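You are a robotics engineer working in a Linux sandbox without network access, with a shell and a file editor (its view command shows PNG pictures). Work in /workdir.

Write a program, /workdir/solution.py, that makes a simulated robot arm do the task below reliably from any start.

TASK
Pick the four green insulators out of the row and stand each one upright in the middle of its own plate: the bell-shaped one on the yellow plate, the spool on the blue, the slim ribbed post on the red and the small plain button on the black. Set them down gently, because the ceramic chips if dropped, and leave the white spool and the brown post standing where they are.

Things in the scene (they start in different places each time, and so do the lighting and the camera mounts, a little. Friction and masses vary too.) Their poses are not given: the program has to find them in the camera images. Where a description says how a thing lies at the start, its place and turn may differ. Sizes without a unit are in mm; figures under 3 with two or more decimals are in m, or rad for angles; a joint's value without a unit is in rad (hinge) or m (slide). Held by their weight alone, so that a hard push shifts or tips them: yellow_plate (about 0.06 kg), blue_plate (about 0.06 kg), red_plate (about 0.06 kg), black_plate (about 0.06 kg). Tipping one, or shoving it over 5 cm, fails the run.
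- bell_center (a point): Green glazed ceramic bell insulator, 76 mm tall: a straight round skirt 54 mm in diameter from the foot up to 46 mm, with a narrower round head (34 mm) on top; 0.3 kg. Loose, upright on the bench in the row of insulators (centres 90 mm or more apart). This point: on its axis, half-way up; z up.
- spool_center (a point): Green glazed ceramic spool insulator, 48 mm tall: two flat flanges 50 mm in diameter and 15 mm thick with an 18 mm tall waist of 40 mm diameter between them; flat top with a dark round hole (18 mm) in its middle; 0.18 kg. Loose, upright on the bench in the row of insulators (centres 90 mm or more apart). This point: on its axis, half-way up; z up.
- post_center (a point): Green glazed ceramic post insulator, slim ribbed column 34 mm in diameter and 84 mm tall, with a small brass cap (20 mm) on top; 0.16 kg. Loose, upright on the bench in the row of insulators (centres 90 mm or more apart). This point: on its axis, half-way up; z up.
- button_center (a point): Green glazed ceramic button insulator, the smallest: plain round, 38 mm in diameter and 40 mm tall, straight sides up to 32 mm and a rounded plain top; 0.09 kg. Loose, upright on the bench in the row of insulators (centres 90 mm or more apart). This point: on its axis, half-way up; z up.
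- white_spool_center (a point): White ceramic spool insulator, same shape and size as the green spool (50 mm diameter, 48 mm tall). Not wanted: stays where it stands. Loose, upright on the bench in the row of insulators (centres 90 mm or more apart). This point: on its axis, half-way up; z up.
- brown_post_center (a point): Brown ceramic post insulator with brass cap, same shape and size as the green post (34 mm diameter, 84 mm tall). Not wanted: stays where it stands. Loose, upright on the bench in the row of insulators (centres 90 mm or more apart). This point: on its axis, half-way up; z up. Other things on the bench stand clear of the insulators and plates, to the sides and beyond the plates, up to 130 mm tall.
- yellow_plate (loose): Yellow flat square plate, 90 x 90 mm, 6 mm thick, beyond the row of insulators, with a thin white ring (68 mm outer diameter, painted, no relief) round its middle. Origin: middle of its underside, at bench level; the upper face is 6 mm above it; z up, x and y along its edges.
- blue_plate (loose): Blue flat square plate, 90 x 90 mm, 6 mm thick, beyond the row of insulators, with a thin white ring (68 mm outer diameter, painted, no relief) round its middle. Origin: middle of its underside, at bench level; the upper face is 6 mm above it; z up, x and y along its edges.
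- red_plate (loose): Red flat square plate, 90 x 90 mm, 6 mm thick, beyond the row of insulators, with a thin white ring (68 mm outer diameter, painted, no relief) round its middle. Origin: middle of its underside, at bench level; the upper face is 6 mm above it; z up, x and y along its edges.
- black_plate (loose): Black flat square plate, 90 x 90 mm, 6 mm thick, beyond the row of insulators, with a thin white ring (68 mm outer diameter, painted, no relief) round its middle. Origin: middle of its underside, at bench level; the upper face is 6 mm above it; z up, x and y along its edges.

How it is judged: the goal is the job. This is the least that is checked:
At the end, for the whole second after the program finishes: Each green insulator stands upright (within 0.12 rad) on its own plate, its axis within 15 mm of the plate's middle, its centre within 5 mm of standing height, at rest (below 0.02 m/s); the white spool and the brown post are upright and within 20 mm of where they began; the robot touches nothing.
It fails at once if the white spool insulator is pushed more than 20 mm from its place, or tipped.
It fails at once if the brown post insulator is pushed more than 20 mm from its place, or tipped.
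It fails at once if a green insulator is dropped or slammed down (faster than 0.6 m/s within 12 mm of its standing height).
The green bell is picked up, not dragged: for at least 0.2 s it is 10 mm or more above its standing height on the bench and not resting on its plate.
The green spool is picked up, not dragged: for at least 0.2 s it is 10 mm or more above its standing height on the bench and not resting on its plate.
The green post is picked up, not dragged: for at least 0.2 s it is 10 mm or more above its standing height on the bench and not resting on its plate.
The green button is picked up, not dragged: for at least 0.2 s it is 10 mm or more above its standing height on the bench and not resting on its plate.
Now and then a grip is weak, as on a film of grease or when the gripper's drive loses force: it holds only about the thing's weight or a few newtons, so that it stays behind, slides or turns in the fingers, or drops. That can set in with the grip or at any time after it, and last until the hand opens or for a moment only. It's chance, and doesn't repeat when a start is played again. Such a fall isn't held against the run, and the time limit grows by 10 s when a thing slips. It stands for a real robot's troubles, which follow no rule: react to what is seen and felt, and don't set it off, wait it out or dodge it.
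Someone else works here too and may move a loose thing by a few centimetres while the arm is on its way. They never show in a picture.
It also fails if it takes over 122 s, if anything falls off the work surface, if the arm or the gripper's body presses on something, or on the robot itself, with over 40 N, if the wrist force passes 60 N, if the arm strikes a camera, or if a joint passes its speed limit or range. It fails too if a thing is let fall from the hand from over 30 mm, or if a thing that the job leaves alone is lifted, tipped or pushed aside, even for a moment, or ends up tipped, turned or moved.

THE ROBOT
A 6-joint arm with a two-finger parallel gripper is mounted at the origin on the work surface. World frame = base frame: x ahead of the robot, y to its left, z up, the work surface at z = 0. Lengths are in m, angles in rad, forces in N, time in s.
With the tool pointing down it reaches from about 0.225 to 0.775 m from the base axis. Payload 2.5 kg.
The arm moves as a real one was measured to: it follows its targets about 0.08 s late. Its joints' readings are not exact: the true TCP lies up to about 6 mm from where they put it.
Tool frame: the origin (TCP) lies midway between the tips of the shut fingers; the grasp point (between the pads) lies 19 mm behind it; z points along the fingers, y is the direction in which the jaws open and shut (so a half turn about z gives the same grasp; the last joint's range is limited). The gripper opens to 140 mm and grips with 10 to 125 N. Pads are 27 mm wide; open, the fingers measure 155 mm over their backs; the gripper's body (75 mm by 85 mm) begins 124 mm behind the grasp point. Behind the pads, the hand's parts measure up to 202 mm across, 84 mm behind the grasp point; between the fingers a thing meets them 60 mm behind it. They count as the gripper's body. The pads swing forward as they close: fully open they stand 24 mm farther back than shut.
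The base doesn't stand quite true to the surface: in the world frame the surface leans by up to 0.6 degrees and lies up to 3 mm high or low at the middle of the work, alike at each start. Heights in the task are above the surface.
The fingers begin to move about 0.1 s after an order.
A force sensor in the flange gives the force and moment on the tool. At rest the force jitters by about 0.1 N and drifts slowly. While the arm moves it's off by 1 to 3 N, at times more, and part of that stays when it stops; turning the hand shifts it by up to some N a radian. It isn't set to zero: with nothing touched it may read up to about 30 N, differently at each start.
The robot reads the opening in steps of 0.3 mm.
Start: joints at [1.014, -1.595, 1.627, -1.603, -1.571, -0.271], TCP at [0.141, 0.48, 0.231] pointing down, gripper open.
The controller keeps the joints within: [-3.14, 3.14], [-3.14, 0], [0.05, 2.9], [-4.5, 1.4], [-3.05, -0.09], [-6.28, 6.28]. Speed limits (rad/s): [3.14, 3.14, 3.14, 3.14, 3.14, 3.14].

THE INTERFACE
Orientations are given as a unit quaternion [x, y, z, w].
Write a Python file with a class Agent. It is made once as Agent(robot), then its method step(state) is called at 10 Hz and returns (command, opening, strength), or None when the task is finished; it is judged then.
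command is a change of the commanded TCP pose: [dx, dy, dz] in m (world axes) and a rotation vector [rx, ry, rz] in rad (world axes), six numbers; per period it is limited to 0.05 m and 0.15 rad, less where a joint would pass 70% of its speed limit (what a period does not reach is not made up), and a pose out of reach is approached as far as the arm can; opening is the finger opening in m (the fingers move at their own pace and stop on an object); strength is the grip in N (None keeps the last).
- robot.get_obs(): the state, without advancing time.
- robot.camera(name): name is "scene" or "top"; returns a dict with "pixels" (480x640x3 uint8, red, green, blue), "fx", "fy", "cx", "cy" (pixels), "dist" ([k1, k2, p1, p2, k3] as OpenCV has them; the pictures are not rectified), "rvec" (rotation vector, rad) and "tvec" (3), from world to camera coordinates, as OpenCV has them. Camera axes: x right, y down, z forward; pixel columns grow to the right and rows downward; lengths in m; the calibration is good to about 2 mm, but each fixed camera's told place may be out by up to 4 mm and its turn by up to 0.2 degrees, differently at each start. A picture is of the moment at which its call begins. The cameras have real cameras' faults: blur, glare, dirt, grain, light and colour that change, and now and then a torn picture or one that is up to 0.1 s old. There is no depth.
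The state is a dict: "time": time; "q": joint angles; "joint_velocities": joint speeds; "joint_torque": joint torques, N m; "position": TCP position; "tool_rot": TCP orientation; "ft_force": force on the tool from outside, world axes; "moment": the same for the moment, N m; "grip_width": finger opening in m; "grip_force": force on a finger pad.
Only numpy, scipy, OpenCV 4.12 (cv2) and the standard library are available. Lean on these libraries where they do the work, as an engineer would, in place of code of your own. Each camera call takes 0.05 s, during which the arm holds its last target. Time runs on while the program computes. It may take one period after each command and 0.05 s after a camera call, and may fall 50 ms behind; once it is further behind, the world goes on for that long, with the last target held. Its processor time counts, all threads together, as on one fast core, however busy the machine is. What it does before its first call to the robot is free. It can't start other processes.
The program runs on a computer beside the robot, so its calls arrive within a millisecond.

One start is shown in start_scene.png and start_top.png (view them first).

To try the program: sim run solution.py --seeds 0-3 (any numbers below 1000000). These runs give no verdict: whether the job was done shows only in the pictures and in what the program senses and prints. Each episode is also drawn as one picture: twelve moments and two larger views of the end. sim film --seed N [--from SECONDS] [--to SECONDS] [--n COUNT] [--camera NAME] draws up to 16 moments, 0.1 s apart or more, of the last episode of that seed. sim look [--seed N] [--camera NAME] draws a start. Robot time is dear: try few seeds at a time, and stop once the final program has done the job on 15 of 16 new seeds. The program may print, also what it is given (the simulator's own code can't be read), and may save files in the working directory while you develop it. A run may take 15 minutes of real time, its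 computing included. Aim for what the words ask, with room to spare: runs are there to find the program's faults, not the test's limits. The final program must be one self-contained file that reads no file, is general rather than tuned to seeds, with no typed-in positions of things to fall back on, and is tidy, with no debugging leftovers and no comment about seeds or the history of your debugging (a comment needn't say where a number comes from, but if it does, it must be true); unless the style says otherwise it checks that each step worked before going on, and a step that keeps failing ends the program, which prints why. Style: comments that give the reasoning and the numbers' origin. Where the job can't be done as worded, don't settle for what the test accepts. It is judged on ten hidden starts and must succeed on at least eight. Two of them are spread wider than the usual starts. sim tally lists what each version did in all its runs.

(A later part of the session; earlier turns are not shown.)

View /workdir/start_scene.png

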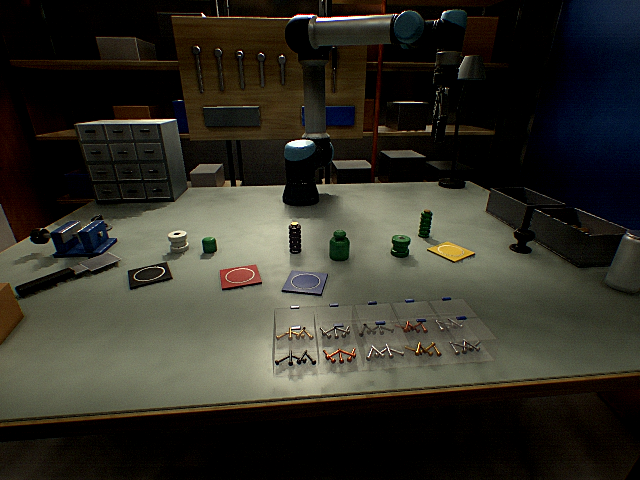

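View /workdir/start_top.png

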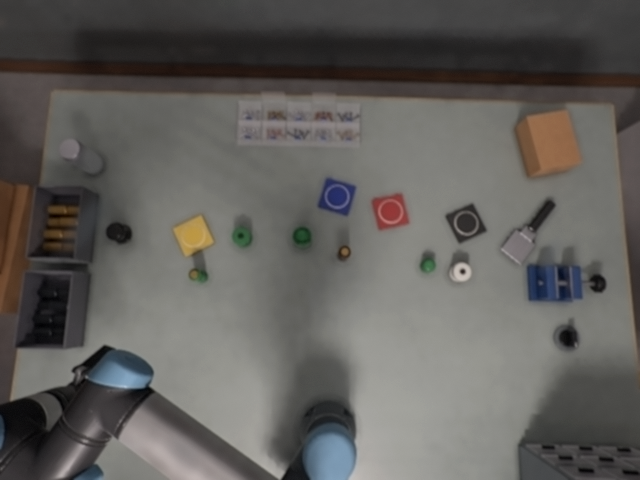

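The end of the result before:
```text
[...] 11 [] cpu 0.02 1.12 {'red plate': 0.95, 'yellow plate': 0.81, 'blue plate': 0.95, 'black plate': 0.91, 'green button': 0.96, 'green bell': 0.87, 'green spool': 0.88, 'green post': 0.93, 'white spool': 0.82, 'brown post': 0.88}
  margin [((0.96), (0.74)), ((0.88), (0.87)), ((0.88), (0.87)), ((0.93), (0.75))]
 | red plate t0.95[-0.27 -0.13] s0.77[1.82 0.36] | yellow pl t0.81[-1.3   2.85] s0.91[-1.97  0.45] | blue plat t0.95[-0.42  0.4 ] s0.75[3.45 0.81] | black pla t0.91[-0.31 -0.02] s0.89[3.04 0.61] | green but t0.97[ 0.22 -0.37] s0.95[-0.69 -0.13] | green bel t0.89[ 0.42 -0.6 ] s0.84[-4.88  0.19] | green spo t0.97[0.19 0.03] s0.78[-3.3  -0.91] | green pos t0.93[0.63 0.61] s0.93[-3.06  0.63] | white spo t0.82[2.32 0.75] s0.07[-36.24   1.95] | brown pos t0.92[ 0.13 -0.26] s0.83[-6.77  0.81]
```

View /workdir/pics/z.png

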